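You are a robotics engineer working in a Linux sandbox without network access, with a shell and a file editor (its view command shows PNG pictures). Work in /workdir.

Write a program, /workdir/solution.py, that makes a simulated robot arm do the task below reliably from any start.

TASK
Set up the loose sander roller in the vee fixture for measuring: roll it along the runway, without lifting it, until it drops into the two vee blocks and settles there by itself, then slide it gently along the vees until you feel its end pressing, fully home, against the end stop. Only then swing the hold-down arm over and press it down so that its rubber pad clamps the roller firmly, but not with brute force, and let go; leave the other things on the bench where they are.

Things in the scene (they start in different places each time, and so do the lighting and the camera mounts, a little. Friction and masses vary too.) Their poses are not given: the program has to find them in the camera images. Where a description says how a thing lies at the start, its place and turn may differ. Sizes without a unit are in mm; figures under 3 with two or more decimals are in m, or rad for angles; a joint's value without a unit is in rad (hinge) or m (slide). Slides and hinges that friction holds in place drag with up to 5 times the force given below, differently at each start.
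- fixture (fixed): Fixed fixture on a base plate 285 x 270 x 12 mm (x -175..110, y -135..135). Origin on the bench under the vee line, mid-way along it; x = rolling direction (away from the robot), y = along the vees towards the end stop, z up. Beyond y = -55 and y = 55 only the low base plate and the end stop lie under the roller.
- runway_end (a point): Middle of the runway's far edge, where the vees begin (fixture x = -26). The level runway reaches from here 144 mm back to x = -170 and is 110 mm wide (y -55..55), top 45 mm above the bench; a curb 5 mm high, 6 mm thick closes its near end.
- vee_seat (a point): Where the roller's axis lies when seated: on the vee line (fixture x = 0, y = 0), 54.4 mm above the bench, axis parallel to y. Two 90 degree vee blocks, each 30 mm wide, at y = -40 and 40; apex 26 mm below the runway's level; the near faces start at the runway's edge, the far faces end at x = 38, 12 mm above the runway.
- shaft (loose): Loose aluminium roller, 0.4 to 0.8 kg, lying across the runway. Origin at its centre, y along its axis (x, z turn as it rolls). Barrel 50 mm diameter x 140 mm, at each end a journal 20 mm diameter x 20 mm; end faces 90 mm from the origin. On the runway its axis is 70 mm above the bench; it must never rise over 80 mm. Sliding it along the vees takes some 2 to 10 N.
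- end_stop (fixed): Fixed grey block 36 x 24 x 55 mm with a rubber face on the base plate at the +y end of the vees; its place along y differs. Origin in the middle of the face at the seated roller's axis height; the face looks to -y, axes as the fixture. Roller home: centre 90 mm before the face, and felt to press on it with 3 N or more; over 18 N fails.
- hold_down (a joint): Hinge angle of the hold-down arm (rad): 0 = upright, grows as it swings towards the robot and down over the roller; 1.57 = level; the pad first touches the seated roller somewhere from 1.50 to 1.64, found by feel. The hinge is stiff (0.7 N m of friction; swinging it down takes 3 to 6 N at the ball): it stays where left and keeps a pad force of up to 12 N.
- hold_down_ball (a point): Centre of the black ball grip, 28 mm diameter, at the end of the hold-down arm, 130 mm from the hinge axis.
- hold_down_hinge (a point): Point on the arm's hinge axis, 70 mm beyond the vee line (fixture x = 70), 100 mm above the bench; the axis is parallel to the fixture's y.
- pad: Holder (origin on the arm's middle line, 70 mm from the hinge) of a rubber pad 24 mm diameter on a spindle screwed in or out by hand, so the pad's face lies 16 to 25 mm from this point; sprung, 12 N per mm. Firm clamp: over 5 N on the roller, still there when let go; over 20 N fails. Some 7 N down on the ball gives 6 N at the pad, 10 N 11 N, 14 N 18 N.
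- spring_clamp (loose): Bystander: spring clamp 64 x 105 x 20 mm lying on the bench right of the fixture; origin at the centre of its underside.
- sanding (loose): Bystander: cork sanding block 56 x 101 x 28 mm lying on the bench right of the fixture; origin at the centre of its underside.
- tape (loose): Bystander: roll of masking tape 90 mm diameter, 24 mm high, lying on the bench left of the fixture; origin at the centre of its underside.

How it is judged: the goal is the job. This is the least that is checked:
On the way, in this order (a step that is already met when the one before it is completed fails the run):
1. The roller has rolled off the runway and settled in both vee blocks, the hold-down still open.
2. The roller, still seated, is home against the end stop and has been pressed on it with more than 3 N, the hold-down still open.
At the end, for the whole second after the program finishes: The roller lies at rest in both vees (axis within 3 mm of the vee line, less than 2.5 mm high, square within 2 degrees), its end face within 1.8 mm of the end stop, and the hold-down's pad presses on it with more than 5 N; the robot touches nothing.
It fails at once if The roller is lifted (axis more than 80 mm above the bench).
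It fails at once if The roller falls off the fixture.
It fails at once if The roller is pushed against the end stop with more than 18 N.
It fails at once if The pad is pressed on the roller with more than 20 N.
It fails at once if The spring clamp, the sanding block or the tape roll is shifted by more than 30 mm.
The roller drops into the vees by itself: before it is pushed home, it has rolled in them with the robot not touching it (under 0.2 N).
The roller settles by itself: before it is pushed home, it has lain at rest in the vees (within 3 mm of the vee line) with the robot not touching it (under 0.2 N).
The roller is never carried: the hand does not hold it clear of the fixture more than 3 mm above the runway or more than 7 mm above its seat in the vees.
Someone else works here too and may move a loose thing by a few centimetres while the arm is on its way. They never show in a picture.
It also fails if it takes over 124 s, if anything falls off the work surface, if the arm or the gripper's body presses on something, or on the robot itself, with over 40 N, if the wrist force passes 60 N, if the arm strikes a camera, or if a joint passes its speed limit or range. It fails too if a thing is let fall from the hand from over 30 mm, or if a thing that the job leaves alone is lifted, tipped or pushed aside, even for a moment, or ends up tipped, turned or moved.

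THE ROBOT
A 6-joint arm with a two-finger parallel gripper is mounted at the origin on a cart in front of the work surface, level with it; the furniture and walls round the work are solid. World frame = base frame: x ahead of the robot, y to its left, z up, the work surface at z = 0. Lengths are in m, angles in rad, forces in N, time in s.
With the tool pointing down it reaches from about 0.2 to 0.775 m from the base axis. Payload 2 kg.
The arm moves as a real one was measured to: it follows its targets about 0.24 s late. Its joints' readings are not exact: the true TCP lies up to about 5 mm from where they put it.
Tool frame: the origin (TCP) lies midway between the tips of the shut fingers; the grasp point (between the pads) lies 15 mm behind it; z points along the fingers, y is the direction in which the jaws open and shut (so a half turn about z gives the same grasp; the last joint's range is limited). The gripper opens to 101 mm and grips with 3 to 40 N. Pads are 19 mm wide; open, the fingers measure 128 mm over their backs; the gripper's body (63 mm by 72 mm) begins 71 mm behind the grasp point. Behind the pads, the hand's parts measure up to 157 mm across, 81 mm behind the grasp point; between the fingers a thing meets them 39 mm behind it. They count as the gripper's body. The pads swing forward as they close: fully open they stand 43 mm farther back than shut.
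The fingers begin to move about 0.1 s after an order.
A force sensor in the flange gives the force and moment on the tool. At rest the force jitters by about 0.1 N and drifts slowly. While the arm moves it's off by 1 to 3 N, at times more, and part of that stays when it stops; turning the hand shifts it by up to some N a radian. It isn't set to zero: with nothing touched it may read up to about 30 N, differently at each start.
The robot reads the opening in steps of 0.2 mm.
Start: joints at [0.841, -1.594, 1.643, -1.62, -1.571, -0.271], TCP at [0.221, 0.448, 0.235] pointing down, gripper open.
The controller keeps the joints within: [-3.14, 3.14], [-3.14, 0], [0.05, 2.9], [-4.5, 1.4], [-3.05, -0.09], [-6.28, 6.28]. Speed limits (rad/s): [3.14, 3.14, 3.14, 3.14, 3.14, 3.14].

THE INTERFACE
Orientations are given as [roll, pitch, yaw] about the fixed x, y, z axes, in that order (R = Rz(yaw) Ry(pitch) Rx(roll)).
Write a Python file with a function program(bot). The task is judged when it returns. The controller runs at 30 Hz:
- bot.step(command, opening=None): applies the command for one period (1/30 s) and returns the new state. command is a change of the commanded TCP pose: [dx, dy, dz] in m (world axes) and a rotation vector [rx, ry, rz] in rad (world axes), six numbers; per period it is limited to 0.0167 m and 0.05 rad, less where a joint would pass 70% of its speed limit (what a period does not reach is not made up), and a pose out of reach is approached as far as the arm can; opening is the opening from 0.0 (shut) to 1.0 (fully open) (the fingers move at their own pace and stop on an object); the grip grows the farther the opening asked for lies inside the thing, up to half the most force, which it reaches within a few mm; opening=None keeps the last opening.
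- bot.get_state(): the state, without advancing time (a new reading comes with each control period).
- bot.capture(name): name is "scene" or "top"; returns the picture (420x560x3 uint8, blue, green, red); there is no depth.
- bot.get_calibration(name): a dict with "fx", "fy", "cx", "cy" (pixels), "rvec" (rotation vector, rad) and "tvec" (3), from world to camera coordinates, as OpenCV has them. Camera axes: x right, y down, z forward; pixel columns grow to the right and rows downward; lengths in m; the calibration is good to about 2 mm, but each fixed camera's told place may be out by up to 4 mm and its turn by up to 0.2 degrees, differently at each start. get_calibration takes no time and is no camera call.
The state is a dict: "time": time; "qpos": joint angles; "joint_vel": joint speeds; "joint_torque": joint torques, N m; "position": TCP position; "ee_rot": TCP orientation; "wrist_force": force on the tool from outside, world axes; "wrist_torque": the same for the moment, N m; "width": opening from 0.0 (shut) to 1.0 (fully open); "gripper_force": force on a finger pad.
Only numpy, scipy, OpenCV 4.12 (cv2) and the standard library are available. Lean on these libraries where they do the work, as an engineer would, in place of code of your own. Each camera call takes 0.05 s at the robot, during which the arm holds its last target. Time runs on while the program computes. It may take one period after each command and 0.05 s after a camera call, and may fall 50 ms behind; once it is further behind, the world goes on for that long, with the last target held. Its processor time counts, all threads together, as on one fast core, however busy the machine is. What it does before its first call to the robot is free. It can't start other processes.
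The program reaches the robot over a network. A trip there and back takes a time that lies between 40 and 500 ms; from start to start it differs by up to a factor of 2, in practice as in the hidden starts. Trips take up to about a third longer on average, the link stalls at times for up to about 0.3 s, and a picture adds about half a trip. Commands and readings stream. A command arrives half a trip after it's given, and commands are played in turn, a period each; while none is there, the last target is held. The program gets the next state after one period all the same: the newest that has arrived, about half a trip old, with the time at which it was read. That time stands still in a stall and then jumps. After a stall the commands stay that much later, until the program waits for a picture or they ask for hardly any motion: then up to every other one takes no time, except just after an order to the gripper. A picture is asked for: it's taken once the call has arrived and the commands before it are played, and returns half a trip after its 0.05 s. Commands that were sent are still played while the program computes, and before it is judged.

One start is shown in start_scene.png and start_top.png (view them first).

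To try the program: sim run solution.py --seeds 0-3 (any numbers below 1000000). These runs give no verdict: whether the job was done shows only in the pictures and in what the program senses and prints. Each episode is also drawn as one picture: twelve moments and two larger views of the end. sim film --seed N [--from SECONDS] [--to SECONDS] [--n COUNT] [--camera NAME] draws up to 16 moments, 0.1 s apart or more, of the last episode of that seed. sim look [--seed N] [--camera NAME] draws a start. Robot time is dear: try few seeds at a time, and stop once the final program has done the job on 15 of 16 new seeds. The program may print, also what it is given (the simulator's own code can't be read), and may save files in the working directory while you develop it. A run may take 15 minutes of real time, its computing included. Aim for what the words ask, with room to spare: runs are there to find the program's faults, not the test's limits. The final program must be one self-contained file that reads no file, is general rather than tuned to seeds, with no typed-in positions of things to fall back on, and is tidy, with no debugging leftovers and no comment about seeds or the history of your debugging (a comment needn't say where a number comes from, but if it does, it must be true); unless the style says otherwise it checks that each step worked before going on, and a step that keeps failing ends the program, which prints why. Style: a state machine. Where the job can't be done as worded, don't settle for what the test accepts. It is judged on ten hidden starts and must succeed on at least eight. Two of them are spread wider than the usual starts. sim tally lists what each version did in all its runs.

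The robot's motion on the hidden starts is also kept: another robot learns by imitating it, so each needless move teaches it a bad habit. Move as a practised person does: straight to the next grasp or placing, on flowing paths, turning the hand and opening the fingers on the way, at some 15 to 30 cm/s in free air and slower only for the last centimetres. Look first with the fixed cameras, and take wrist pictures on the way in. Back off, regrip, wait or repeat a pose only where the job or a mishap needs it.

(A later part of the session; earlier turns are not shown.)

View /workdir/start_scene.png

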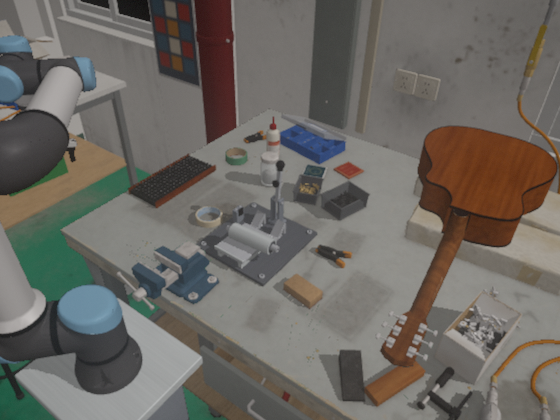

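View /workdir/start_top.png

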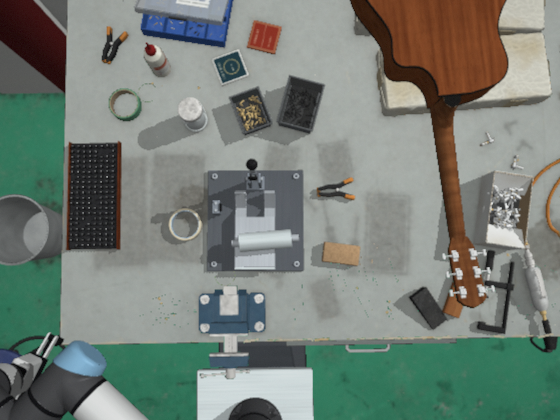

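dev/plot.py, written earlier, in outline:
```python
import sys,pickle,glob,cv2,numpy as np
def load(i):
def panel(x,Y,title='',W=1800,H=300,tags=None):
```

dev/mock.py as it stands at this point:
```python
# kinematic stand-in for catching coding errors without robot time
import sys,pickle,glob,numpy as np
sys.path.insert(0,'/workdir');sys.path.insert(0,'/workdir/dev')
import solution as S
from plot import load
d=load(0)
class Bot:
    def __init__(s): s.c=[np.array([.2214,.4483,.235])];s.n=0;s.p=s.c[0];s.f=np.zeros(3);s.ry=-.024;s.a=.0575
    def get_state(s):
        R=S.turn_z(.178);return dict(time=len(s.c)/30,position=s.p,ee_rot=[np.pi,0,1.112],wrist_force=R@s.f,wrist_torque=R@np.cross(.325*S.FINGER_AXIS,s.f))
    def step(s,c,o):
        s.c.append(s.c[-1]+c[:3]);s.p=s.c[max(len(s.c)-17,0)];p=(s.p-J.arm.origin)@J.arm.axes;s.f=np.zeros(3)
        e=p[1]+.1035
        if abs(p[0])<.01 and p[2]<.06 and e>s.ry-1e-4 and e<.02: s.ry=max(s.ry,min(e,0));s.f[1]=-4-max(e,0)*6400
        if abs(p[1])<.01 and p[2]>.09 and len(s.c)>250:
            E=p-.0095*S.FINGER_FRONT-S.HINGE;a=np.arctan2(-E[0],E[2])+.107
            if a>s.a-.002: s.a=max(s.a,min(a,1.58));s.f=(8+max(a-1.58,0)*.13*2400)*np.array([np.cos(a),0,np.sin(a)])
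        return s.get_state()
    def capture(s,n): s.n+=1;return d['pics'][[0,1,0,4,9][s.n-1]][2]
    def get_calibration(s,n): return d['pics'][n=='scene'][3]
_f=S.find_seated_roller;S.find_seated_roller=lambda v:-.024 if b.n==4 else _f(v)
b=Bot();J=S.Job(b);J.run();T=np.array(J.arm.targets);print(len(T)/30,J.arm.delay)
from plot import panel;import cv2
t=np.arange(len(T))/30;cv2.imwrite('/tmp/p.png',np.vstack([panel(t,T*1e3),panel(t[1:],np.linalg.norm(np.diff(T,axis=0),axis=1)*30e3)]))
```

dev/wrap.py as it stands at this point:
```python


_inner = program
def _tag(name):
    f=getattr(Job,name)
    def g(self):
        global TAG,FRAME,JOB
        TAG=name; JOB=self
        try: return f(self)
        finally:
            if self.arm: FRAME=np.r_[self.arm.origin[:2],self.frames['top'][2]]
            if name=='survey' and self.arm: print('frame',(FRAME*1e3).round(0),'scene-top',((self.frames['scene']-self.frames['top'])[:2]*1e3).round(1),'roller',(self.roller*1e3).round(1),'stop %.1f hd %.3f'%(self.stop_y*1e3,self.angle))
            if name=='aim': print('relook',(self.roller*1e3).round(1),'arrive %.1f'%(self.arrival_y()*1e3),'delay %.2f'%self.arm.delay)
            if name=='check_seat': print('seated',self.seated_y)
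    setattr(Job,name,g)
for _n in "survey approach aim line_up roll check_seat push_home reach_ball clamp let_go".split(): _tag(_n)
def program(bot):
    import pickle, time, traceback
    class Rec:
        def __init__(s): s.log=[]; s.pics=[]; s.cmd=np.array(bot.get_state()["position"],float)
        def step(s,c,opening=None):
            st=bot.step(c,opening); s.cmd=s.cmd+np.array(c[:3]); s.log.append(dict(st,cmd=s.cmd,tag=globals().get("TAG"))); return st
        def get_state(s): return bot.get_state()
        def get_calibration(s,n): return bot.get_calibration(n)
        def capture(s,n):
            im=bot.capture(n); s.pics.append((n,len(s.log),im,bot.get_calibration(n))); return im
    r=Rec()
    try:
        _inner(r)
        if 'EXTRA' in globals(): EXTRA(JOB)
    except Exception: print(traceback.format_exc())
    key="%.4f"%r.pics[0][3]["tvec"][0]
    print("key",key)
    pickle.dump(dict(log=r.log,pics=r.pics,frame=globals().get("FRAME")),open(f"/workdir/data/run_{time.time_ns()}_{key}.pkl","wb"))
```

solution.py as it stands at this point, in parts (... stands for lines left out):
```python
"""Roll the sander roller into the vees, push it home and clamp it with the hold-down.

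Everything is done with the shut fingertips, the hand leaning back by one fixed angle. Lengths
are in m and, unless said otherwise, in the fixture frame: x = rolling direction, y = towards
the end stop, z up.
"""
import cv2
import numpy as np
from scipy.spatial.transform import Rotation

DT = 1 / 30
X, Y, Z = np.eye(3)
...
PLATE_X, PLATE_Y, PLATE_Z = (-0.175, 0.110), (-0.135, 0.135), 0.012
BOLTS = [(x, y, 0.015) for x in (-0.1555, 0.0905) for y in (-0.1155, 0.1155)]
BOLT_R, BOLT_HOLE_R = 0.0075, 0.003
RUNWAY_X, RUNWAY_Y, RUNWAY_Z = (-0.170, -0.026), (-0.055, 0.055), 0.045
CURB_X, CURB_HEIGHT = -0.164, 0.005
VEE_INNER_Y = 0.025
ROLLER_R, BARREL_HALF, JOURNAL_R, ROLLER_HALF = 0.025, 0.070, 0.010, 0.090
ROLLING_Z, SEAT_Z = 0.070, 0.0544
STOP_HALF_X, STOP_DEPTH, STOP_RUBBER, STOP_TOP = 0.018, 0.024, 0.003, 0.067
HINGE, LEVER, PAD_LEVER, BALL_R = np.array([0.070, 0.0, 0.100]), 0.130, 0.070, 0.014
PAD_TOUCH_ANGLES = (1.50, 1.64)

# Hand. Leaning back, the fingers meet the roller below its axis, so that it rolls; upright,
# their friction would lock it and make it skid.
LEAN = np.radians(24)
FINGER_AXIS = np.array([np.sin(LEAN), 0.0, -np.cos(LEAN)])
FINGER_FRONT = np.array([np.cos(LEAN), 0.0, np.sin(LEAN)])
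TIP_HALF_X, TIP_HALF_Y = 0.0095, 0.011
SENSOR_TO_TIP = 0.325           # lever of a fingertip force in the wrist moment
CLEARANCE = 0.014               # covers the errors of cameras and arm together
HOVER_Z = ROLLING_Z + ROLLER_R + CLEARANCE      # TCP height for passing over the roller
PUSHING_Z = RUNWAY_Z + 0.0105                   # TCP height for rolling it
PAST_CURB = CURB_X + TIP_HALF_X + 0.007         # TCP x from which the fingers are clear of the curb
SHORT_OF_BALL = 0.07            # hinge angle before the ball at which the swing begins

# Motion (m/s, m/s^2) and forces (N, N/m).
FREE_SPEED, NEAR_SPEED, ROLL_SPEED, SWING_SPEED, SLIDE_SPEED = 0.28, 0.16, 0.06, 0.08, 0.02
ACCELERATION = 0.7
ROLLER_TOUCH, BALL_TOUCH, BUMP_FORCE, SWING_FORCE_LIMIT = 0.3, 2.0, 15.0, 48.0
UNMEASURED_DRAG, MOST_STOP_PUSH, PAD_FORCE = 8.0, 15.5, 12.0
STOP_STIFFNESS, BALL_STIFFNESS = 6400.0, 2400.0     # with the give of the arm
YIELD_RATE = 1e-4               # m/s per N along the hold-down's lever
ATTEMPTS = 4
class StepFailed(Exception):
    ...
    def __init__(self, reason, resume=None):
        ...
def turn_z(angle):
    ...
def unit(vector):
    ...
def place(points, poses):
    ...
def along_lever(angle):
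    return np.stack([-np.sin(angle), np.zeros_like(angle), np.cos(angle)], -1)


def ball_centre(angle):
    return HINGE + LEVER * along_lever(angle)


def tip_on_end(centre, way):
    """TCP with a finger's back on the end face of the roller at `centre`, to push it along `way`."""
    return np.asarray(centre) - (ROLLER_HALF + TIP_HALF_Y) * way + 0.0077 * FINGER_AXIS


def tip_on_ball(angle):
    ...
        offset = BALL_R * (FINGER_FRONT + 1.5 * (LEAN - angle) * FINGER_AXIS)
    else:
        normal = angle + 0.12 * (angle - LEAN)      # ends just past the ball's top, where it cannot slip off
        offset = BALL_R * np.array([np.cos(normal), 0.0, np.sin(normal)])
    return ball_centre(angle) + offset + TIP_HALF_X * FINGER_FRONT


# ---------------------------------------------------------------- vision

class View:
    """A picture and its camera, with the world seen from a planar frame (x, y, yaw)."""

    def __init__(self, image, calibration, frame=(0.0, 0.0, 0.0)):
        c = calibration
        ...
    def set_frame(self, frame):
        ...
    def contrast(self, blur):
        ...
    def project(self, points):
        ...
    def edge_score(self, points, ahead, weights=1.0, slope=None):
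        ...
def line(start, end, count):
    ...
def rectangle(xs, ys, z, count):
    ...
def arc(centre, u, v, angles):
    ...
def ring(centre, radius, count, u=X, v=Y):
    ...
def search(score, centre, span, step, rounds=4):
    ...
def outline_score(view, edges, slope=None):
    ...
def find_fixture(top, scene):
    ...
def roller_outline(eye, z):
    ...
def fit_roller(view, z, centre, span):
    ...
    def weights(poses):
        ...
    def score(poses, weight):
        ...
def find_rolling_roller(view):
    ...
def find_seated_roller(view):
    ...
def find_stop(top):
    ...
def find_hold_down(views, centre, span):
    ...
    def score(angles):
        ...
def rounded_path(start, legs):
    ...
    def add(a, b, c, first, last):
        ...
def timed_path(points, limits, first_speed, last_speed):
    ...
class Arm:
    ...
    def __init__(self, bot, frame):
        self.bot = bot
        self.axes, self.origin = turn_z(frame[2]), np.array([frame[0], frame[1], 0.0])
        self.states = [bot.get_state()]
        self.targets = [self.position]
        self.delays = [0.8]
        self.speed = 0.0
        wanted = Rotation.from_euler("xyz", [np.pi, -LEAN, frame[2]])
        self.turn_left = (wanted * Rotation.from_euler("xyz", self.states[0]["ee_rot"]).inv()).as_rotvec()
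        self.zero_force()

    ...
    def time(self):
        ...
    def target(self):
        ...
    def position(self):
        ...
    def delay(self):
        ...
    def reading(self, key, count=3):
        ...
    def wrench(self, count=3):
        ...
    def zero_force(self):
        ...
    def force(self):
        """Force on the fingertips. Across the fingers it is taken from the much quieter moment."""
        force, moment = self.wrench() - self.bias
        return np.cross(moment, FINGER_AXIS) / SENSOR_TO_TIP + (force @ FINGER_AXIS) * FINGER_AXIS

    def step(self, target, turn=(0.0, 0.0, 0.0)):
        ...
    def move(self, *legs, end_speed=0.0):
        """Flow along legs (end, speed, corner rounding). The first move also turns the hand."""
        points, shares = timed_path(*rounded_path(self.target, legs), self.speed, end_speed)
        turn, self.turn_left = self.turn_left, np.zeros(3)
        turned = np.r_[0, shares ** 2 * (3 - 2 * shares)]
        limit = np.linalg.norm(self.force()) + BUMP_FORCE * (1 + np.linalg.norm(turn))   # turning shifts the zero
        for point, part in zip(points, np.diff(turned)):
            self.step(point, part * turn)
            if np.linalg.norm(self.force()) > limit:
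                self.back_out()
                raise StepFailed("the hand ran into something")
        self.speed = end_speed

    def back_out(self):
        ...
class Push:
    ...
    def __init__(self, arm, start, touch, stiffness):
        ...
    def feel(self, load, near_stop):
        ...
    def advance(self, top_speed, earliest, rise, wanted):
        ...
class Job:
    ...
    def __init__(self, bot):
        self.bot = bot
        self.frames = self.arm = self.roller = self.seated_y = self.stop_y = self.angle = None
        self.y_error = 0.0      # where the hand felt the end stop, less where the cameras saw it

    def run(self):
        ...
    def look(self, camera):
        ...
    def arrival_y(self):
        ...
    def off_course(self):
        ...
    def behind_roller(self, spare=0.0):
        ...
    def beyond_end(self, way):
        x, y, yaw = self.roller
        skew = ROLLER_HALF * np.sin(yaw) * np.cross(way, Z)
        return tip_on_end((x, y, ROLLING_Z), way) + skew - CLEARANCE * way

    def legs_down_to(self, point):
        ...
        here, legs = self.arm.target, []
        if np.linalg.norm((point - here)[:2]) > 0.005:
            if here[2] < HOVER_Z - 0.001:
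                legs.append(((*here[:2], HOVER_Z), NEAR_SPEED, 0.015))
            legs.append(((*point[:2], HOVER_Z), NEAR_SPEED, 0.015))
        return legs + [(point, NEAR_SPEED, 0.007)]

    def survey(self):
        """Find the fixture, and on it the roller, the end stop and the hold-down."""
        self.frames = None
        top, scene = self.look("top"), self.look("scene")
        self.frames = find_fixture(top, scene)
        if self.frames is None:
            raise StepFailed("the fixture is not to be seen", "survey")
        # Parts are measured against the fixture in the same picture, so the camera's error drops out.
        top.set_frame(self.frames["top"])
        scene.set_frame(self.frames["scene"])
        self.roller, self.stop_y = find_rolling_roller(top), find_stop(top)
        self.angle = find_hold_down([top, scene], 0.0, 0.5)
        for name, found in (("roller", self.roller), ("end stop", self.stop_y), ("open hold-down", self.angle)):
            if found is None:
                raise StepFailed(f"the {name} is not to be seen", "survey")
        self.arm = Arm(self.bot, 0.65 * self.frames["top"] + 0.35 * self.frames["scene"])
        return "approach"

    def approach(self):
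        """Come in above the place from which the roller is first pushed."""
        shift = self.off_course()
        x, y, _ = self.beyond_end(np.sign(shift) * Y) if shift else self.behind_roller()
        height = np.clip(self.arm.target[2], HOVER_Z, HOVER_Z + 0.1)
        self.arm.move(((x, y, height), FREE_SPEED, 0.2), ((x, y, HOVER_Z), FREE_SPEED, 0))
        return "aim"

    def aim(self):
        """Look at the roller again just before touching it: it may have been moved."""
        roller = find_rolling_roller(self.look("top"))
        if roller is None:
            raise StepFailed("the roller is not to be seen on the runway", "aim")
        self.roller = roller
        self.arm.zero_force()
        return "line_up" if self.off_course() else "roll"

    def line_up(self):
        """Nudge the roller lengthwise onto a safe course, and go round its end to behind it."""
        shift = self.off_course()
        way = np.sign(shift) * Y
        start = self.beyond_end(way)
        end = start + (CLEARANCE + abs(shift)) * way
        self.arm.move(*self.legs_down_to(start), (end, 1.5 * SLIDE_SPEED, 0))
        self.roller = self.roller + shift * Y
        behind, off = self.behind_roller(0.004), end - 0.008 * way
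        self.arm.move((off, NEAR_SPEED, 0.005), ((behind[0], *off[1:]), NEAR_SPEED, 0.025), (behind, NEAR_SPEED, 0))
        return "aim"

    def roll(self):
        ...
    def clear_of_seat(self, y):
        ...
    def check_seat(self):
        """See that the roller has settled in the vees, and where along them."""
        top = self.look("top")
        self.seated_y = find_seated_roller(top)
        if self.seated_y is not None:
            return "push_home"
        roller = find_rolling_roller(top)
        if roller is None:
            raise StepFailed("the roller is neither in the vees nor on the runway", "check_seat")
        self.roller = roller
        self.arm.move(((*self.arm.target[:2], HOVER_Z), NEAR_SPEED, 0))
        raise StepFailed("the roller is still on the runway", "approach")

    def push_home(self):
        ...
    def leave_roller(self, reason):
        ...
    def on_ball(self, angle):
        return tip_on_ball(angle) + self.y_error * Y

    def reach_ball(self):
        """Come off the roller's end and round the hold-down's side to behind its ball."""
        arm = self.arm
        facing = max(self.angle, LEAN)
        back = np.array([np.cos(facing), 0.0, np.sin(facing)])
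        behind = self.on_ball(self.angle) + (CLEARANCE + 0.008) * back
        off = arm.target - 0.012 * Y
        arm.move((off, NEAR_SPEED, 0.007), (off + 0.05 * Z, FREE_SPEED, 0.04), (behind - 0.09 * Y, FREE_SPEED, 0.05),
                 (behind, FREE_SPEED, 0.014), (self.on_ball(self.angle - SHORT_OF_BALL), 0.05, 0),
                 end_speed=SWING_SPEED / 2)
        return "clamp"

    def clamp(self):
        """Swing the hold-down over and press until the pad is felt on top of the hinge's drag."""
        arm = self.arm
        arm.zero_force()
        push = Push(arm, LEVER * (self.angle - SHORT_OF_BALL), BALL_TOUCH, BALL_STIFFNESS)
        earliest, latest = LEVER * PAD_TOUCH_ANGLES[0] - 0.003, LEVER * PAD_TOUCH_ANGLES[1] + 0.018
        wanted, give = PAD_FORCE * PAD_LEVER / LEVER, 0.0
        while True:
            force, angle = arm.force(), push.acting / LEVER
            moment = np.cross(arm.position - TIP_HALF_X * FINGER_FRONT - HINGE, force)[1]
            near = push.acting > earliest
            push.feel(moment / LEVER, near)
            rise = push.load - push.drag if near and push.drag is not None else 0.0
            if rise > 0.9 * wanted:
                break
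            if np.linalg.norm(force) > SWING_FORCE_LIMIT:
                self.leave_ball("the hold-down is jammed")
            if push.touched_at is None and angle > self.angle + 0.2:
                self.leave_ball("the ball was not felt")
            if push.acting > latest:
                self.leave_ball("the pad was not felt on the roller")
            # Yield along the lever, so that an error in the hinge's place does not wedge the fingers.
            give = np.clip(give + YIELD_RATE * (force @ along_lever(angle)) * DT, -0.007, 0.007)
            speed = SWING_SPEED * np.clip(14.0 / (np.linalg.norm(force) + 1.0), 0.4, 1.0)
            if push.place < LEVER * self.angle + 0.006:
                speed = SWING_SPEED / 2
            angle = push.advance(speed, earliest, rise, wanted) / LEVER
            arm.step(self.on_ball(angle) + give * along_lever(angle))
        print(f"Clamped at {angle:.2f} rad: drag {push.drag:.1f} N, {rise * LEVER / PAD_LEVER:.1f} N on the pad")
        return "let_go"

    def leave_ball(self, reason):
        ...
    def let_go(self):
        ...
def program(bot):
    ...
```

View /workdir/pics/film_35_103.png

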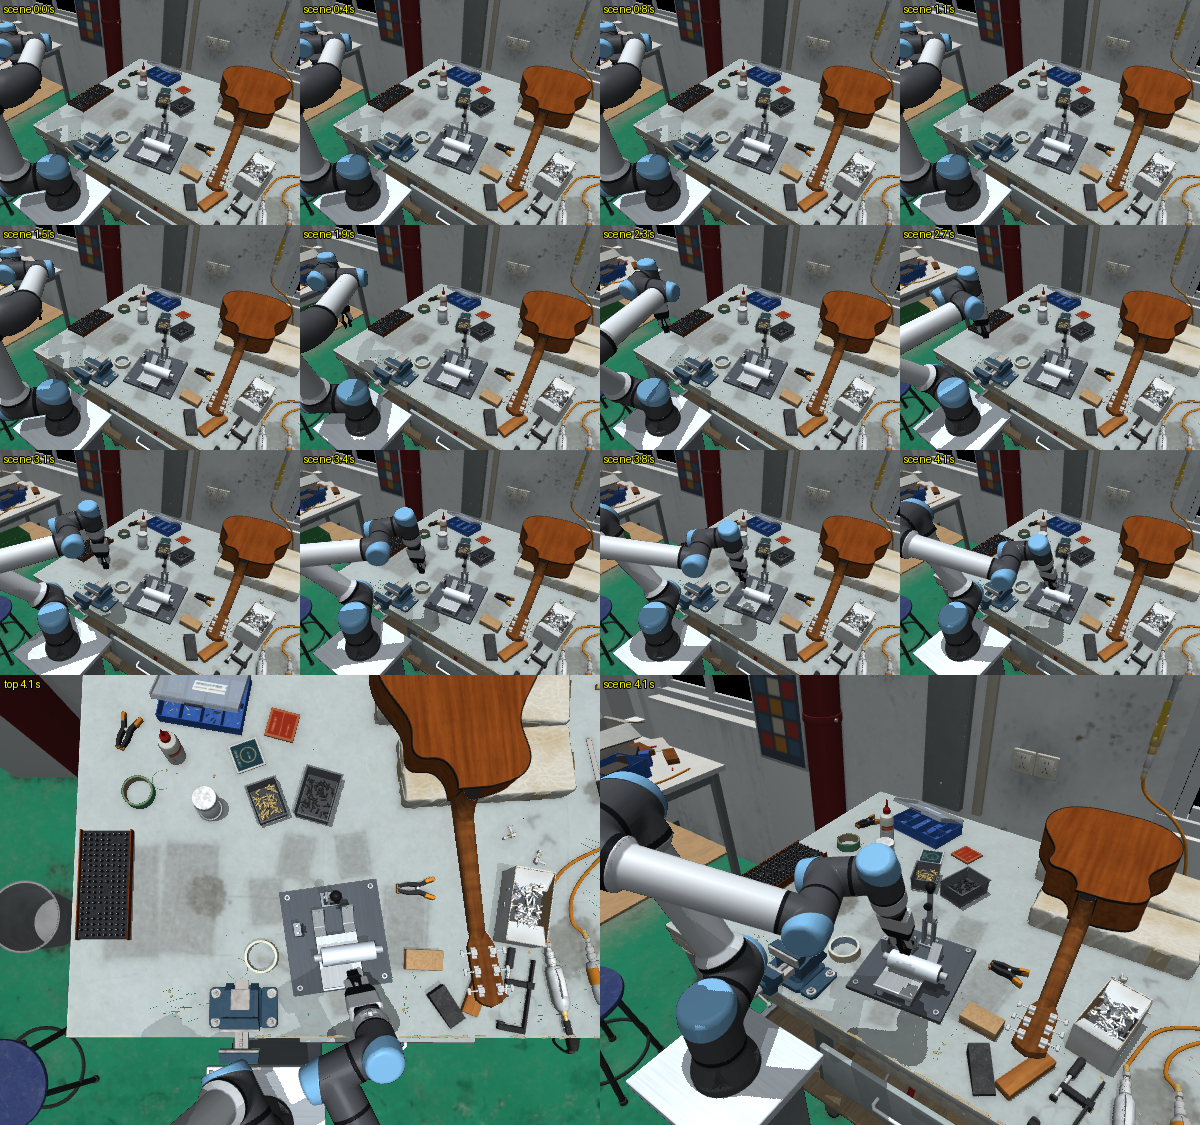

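```bash
cd /workdir; cat > dev/qlog.py <<'E'

_st=Arm.step
def _step(self,*a):
    _st(self,*a); s=self.states[-1]
    with open('/workdir/data/q103.txt','a') as f: print(s['time'],s['qpos'].round(3),s['position'].round(3),'origin',self.origin.round(3),round(np.arctan2(self.axes[1,0],self.axes[0,0]),3),'target',(self.axes@self.target+self.origin).round(3),file=f)
Arm.step=_step
E
cat solution.py dev/qlog.py > dev/run.py; sim run dev/run.py --seeds 103 | head -2; tail -12 data/q103.txt; cd dev; cat > an13.py <<'E'
from plot import *
for i in range(len(glob.glob('../data/run_*'))):
    d=load(i);j=d['q'][:,0].argmin();print(d['frame'].round(3),'min q1 %.2f'%d['q'][j,0],d['tag'][j],'max elbow %.2f'%d['q'][:,2].max(),'min q2 %.2f'%d['q'][:,1].min())
d=load(0)
o=[cv2.resize(d['pics'][i][2][y:y+130,x:x+130],None,fx=7,fy=7,interpolation=cv2.INTER_CUBIC) for i,x,y in((0,165,290),(1,90,230))]
cv2.imwrite('/tmp/a.png',np.hstack(o))
E
python3 an13.py
```

View /tmp/a.png

```text
seed 103: stopped at 4.14 s: the arm or the gripper's body pressed on something with over 40 N (arm upper on bench_vice_c21) (4.14 s, 0.15 s of it while the program computed)
  peaks (forces smoothed over 0.04 s; joint_speed as a share of its limit): {'wrist_N': 0.82, 'joint_speed': 0.36}
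3.5833 [-0.92  -2.116  2.151 -1.735 -1.268 -1.268] [ 0.374 -0.106  0.21 ] origin [ 0.53  -0.179  0.   ] 0.144 target [ 0.403 -0.22   0.153]
3.6167 [-0.937 -2.102  2.149 -1.746 -1.262 -1.273] [ 0.377 -0.115  0.209] origin [ 0.53  -0.179  0.   ] 0.144 target [ 0.403 -0.22   0.147]
3.6667 [-0.962 -2.08   2.146 -1.763 -1.253 -1.278] [ 0.38  -0.129  0.207] origin [ 0.53  -0.179  0.   ] 0.144 target [ 0.403 -0.22   0.141]
3.675 [-0.965 -2.076  2.145 -1.766 -1.251 -1.279] [ 0.381 -0.131  0.206] origin [ 0.53  -0.179  0.   ] 0.144 target [ 0.403 -0.22   0.134]
3.7083 [-0.98  -2.06   2.143 -1.779 -1.246 -1.282] [ 0.383 -0.14   0.205] origin [ 0.53  -0.179  0.   ] 0.144 target [ 0.403 -0.22   0.128]
3.7667 [-1.004 -2.032  2.14  -1.803 -1.237 -1.285] [ 0.387 -0.155  0.201] origin [ 0.53  -0.179  0.   ] 0.144 target [ 0.403 -0.22   0.123]
3.7917 [-1.013 -2.02   2.139 -1.814 -1.233 -1.286] [ 0.389 -0.161  0.199] origin [ 0.53  -0.179  0.   ] 0.144 target [ 0.403 -0.22   0.119]
3.825 [-1.025 -2.004  2.139 -1.828 -1.228 -1.286] [ 0.391 -0.169  0.197] origin [ 0.53  -0.179  0.   ] 0.144 target [ 0.403 -0.22   0.115]
3.8583 [-1.035 -1.989  2.139 -1.844 -1.223 -1.286] [ 0.393 -0.177  0.194] origin [ 0.53  -0.179  0.   ] 0.144 target [ 0.403 -0.22   0.113]
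3.9083 [-1.049 -1.968  2.141 -1.867 -1.217 -1.284] [ 0.395 -0.187  0.189] origin [ 0.53  -0.179  0.   ] 0.144 target [ 0.403 -0.22   0.111]
3.925 [-1.053 -1.961  2.142 -1.874 -1.215 -1.283] [ 0.396 -0.19   0.188] origin [ 0.53  -0.179  0.   ] 0.144 target [ 0.403 -0.22   0.109]
3.9583 [-1.061 -1.95   2.146 -1.89  -1.211 -1.281] [ 0.398 -0.196  0.184] origin [ 0.53  -0.179  0.   ] 0.144 target [ 0.403 -0.22   0.109]
[0.612 0.039 0.178] min q1 -0.40 lift max elbow 2.05 min q2 -1.81
[ 0.565 -0.085 -0.195] min q1 -0.83 push_home max elbow 2.52 min q2 -2.14
[0.612 0.039 0.178] min q1 -0.58 push_home max elbow 2.43 min q2 -2.01
[ 0.631 -0.123  0.035] min q1 -0.81 push_home max elbow 2.35 min q2 -2.07
[ 0.585 -0.025 -0.163] min q1 -0.71 push_home max elbow 2.55 min q2 -2.13
[ 0.617  0.038 -0.087] min q1 -0.56 push_home max elbow 2.48 min q2 -2.02
[ 0.62   0.089 -0.173] min q1 -0.36 push_home max elbow 2.41 min q2 -1.92
[ 0.611  0.074 -0.108] min q1 -0.45 push_home max elbow 2.40 min q2 -1.92
[ 0.591 -0.043 -0.048] min q1 -0.74 push_home max elbow 2.50 min q2 -2.10
[0.643 0.035 0.114] min q1 -0.45 roll max elbow 2.37 min q2 -1.96
[ 0.575 -0.069 -0.143] min q1 -0.80 push_home max elbow 2.50 min q2 -2.11
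[ 0.569 -0.115 -0.187] min q1 -0.87 push_home max elbow 2.54 min q2 -2.19
[ 0.619 -0.004  0.11 ] min q1 -0.66 push_home max elbow 2.37 min q2 -1.99
[ 0.64   0.095 -0.131] min q1 -0.37 push_home max elbow 2.38 min q2 -1.89
[ 0.575 -0.046 -0.098] min q1 -0.75 push_home max elbow 2.56 min q2 -2.17
[0.643 0.035 0.114] min q1 -0.63 line_up max elbow 2.41 min q2 -1.93
[ 0.619 -0.004  0.11 ] min q1 -0.70 line_up max elbow 2.41 min q2 -1.94
[ 0.617  0.038 -0.087] min q1 -0.62 line_up max elbow 2.51 min q2 -2.02
[ 0.62   0.089 -0.173] min q1 -0.46 push_home max elbow 2.44 min q2 -1.94
```

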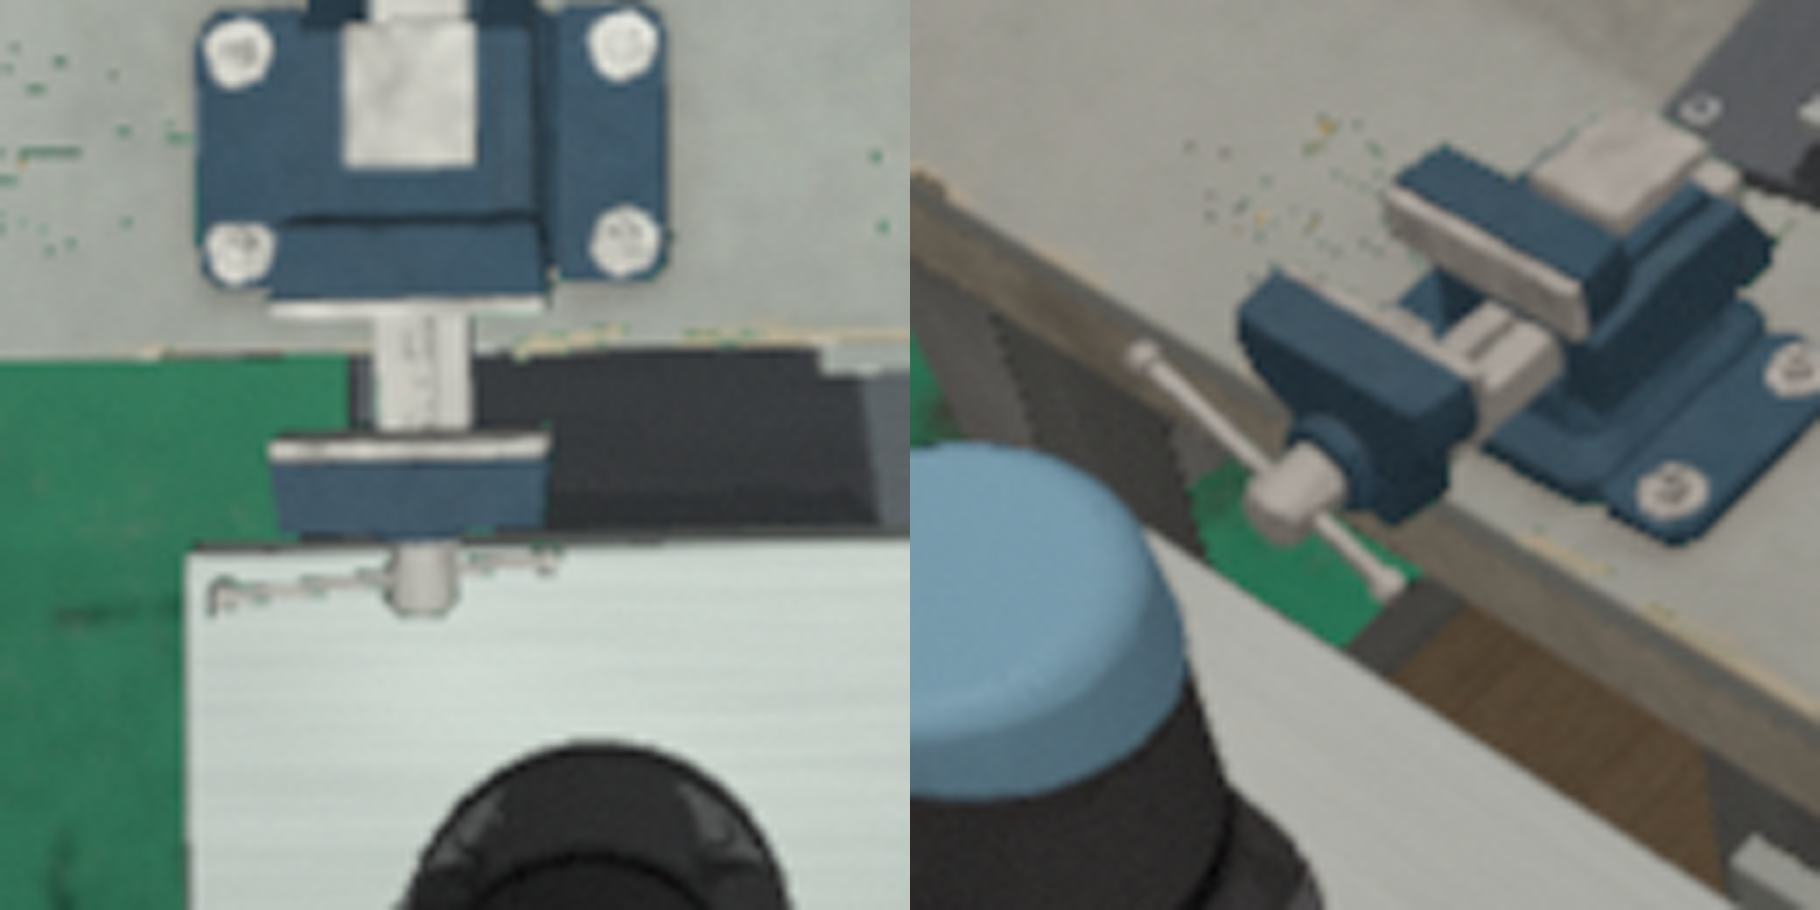

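```bash
cd /workdir; python3 - <<'E'
s=open('solution.py').read()
def rep(a,b,n=1):
    global s
    assert s.count(a)==n,(a,s.count(a))
    s=s.replace(a,b)
rep("the hand leaning back by one fixed angle. Lengths\nare in m and, unless said otherwise, in the fixture frame: x = rolling direction, y = towards\nthe end stop, z up.",
    "the hand leaning back towards the robot. Lengths\nare in m and, unless said otherwise, in the fixture frame: x = rolling direction, y = towards\nthe end stop, z up.")
rep("""LEAN = np.radians(24)
FINGER_AXIS = np.array([np.sin(LEAN), 0.0, -np.cos(LEAN)])
FINGER_FRONT = np.array([np.cos(LEAN), 0.0, np.sin(LEAN)])
""","FULL_LEAN = np.radians(24)\n")
rep("# Motion (m/s,","""# Arm. With the base turned farther clockwise, the shoulder would swing into the bench vise;
# with the wrist nearer the base axis, the arm would fold too tightly.
WRIST_TO_TIP, SHOULDER_OFFSET = 0.333, 0.133
LEAST_BASE_ANGLE, LEAST_WRIST_RADIUS = -1.02, 0.25

# Motion (m/s,""")
a=s.index("def tip_on_end");b=s.index("# ---------------------------------------------------------------- vision")
s=s[:a]+'''class Hand:
    """The shut fingers at a given lean, and where the TCP must be for them to touch things."""

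    def __init__(self, lean):
        self.lean = lean
        self.axis = np.array([np.sin(lean), 0.0, -np.cos(lean)])
        self.front = np.array([np.cos(lean), 0.0, np.sin(lean)])

    def on_end(self, centre, way):
        """A finger's back on the end face of the roller at `centre`, to push it along `way`."""
        return np.asarray(centre) - (ROLLER_HALF + TIP_HALF_Y) * way + 0.0077 * self.axis

    def on_ball(self, angle):
        """The fingers behind the ball: it lies on their rear face first, then on their rear edge."""
        if angle < self.lean:
            offset = self.front + 1.5 * (self.lean - angle) * self.axis
        else:
            normal = angle + 0.12 * (angle - self.lean)     # ends just past the ball's top, so as not to slip off
            offset = np.array([np.cos(normal), 0.0, np.sin(normal)])
        return ball_centre(angle) + BALL_R * offset + TIP_HALF_X * self.front


def most_lean(frame, points):
    """The largest lean at which the arm keeps clear with the TCP at each of the points."""
    for lean in np.linspace(FULL_LEAN, 0, 25):
        x, y, _ = place(points - WRIST_TO_TIP * Hand(lean).axis, [frame])[0].T
        radius = np.hypot(x, y)
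        if radius.min() > LEAST_WRIST_RADIUS:
            if np.min(np.arctan2(y, x) - np.arcsin(SHOULDER_OFFSET / radius)) > LEAST_BASE_ANGLE:
                return lean
    raise StepFailed("the arm has no room to reach the roller")


'''+s[b:]
rep("""        self.bot = bot
        self.axes, self.origin""","""        self.bot, self.frame = bot, frame
        self.axes, self.origin""")
rep("""        wanted = Rotation.from_euler("xyz", [np.pi, -LEAN, frame[2]])
        self.turn_left = (wanted * Rotation.from_euler("xyz", self.states[0]["ee_rot"]).inv()).as_rotvec()
""","""        self.hand = Hand(FULL_LEAN)
        self.attitude = Rotation.from_euler("xyz", self.states[0]["ee_rot"])
""")
rep("        return np.cross(moment, FINGER_AXIS) / SENSOR_TO_TIP + (force @ FINGER_AXIS) * FINGER_AXIS",
    "        axis = self.hand.axis\n        return np.cross(moment, axis) / SENSOR_TO_TIP + (force @ axis) * axis")
rep("The first move also turns the hand.","On the way the hand is turned to its lean.")
rep("""        turn, self.turn_left = self.turn_left, np.zeros(3)
""","""        attitude = Rotation.from_euler("xyz", [np.pi, -self.hand.lean, self.frame[2]])
        turn, self.attitude = (attitude * self.attitude.inv()).as_rotvec(), attitude
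""")
rep("tip_on_end(","self.arm.hand.on_end(",3)
rep("x, end_y, z = self.arm.hand.on_end(","x, end_y, z = arm.hand.on_end(")
rep("return tip_on_ball(angle) +","return self.arm.hand.on_ball(angle) +")
rep("facing = max(self.angle, LEAN)","facing = max(self.angle, arm.hand.lean)")
rep("TIP_HALF_X * FINGER_FRONT - HINGE","TIP_HALF_X * arm.hand.front - HINGE")
rep("""    def survey(self):""",'''    def lean_for_roller(self):
        """The lean that the places nearest the robot and farthest to its right allow."""
        points = [self.behind_roller(0.004), self.clear_of_seat(self.arrival_y() + self.off_course())]
        if self.off_course() > 0:
            start = self.beyond_end(Y)
            points += [start, (points[0][0], start[1] + CLEARANCE, start[2])]
        return most_lean(self.arm.frame, np.array(points))

    def survey(self):''')
a=s.index("        shift = self.off_course()\n        x, y, _ = self.beyond_end");b=s.index("    def aim")
s=s[:a]+'''        arm, shift = self.arm, self.off_course()
        arm.hand = Hand(self.lean_for_roller())
        x, y, _ = self.beyond_end(np.sign(shift) * Y) if shift else self.behind_roller()
        if arm.target[2] < HOVER_Z - 0.001:
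            corner = (*arm.target[:2], HOVER_Z), NEAR_SPEED, 0.015
        else:
            corner = (x, y, min(arm.target[2], HOVER_Z + 0.1)), FREE_SPEED, 0.2
        arm.move(corner, ((x, y, HOVER_Z), FREE_SPEED, 0))
        return "aim"

'''+s[b:]
rep("""        self.arm.zero_force()
        return "line_up\"""","""        if self.lean_for_roller() < self.arm.hand.lean - np.radians(1.5):
            return "approach"
        self.arm.zero_force()
        return "line_up\"""")
rep("        self.arm.move(((*self.arm.target[:2], HOVER_Z), NEAR_SPEED, 0))\n","")
open('solution.py','w').write(s)
m=open('dev/mock.py').read().replace("S.FINGER_AXIS","S.Hand(S.FULL_LEAN).axis").replace("S.FINGER_FRONT","S.Hand(S.FULL_LEAN).front")
open('dev/mock.py','w').write(m)
w=open('dev/wrap.py').read().replace("'delay %.2f'%self.arm.delay","'delay %.2f lean %.0f'%(self.arm.delay,np.degrees(self.arm.hand.lean))")
w=w.replace('    print("key",key)','    print("key",key,"min q1 %.2f max elbow %.2f"%(min(l["qpos"][0] for l in r.log),max(l["qpos"][2] for l in r.log)))')
open('dev/wrap.py','w').write(w)
E
grep -n "FINGER_\|[^_]LEAN" solution.py; awk 'length>120' solution.py; python3 dev/mock.py
cat > dev/envelope.py <<'E'
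# dry-run of the planned paths over many layouts: base angle, elbow angle and lean
import sys;sys.path.insert(0,'/workdir')
import solution as S,numpy as np
from scipy.spatial.transform import Rotation as R
class Bot:
    def __init__(s): s.p=np.array([.2214,.4483,.235]);s.R=R.from_euler('xyz',[np.pi,0,1.112]);s.t=0;s.q=[];s.mx=0
    def get_state(s): return dict(time=s.t,position=s.p,ee_rot=[np.pi,0,1.112],wrist_force=np.zeros(3),wrist_torque=np.zeros(3))
    def step(s,c,o):
        s.p=s.p+c[:3];s.R=R.from_rotvec(c[3:])*s.R;s.t+=1/30;z=s.R.apply([0,0,1]);w=s.p-.333*z;s.mx=max(s.mx,np.linalg.norm(c[3:]))
        q1=np.arctan2(w[1],w[0])-np.arcsin(.1333/np.hypot(*w[:2]));n=np.array([-np.sin(q1),np.cos(q1),0]);u=S.unit(np.cross(z,n))
        w1=w-.1333*n-.0997*u-[0,0,.1625];s.q.append((q1,np.arccos(np.clip((w1@w1-.425**2-.3922**2)/(2*.425*.3922),-1,1))));return s.get_state()
rng=np.random.default_rng(0)
for name,k in(('usual',1),('wide',1.6)):
    out=[];no=0
    for i in range(150):
        u=rng.uniform(-1,1,7);b=Bot();j=S.Job(b);j.arm=S.Arm(b,np.array([.605+.045*k*u[0],.125*k*u[1],.2*k*u[2]]))
        j.roller=np.array([-.09+.02*k*u[3],-.027+.012*k*u[4],.1*k*u[5]]);j.stop_y=.092;j.angle=.17*k*u[6]
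        try:
            j.approach()
            if j.off_course(): j.line_up()
            j.roll()
        except S.StepFailed: no+=1;continue
        j.arm.move((j.arm.hand.on_end((0,j.arrival_y()-.02,S.SEAT_Z),S.Y),.1,0));j.reach_ball();j.arm.move((j.on_ball(1.65),.2,0))
        q=np.array(b.q);out.append((np.degrees(j.arm.hand.lean),q[:,0].min(),q[:,1].max(),q[:,1].min(),b.mx))
    o=np.array(out);print(name,'no room',no,'lean pct 0/2/5/10/25',np.percentile(o[:,0],[0,2,5,10,25]).round(),'q1 min',o[:,1].min().round(3),'elbow',o[:,3].min().round(2),o[:,2].max().round(2),'turn/step',o[:,4].max().round(3))
E
python3 dev/envelope.py
```

```text
Home after 25.3 mm (gap seen: 23.8 mm): drag 4.0 N, 7.2 N more on the stop
Clamped at 1.60 rad: drag 8.1 N, 11.1 N on the pad
Done: the roller is seated, home and clamped.
22.0 0.5666666666666664
usual no room 0 lean pct 0/2/5/10/25 [20. 24. 24. 24. 24.] q1 min -0.989 elbow 1.3 2.61 turn/step 0.03
wide no room 0 lean pct 0/2/5/10/25 [ 9. 12. 17. 24. 24.] q1 min -1.009 elbow 1.05 2.63 turn/step 0.034
```

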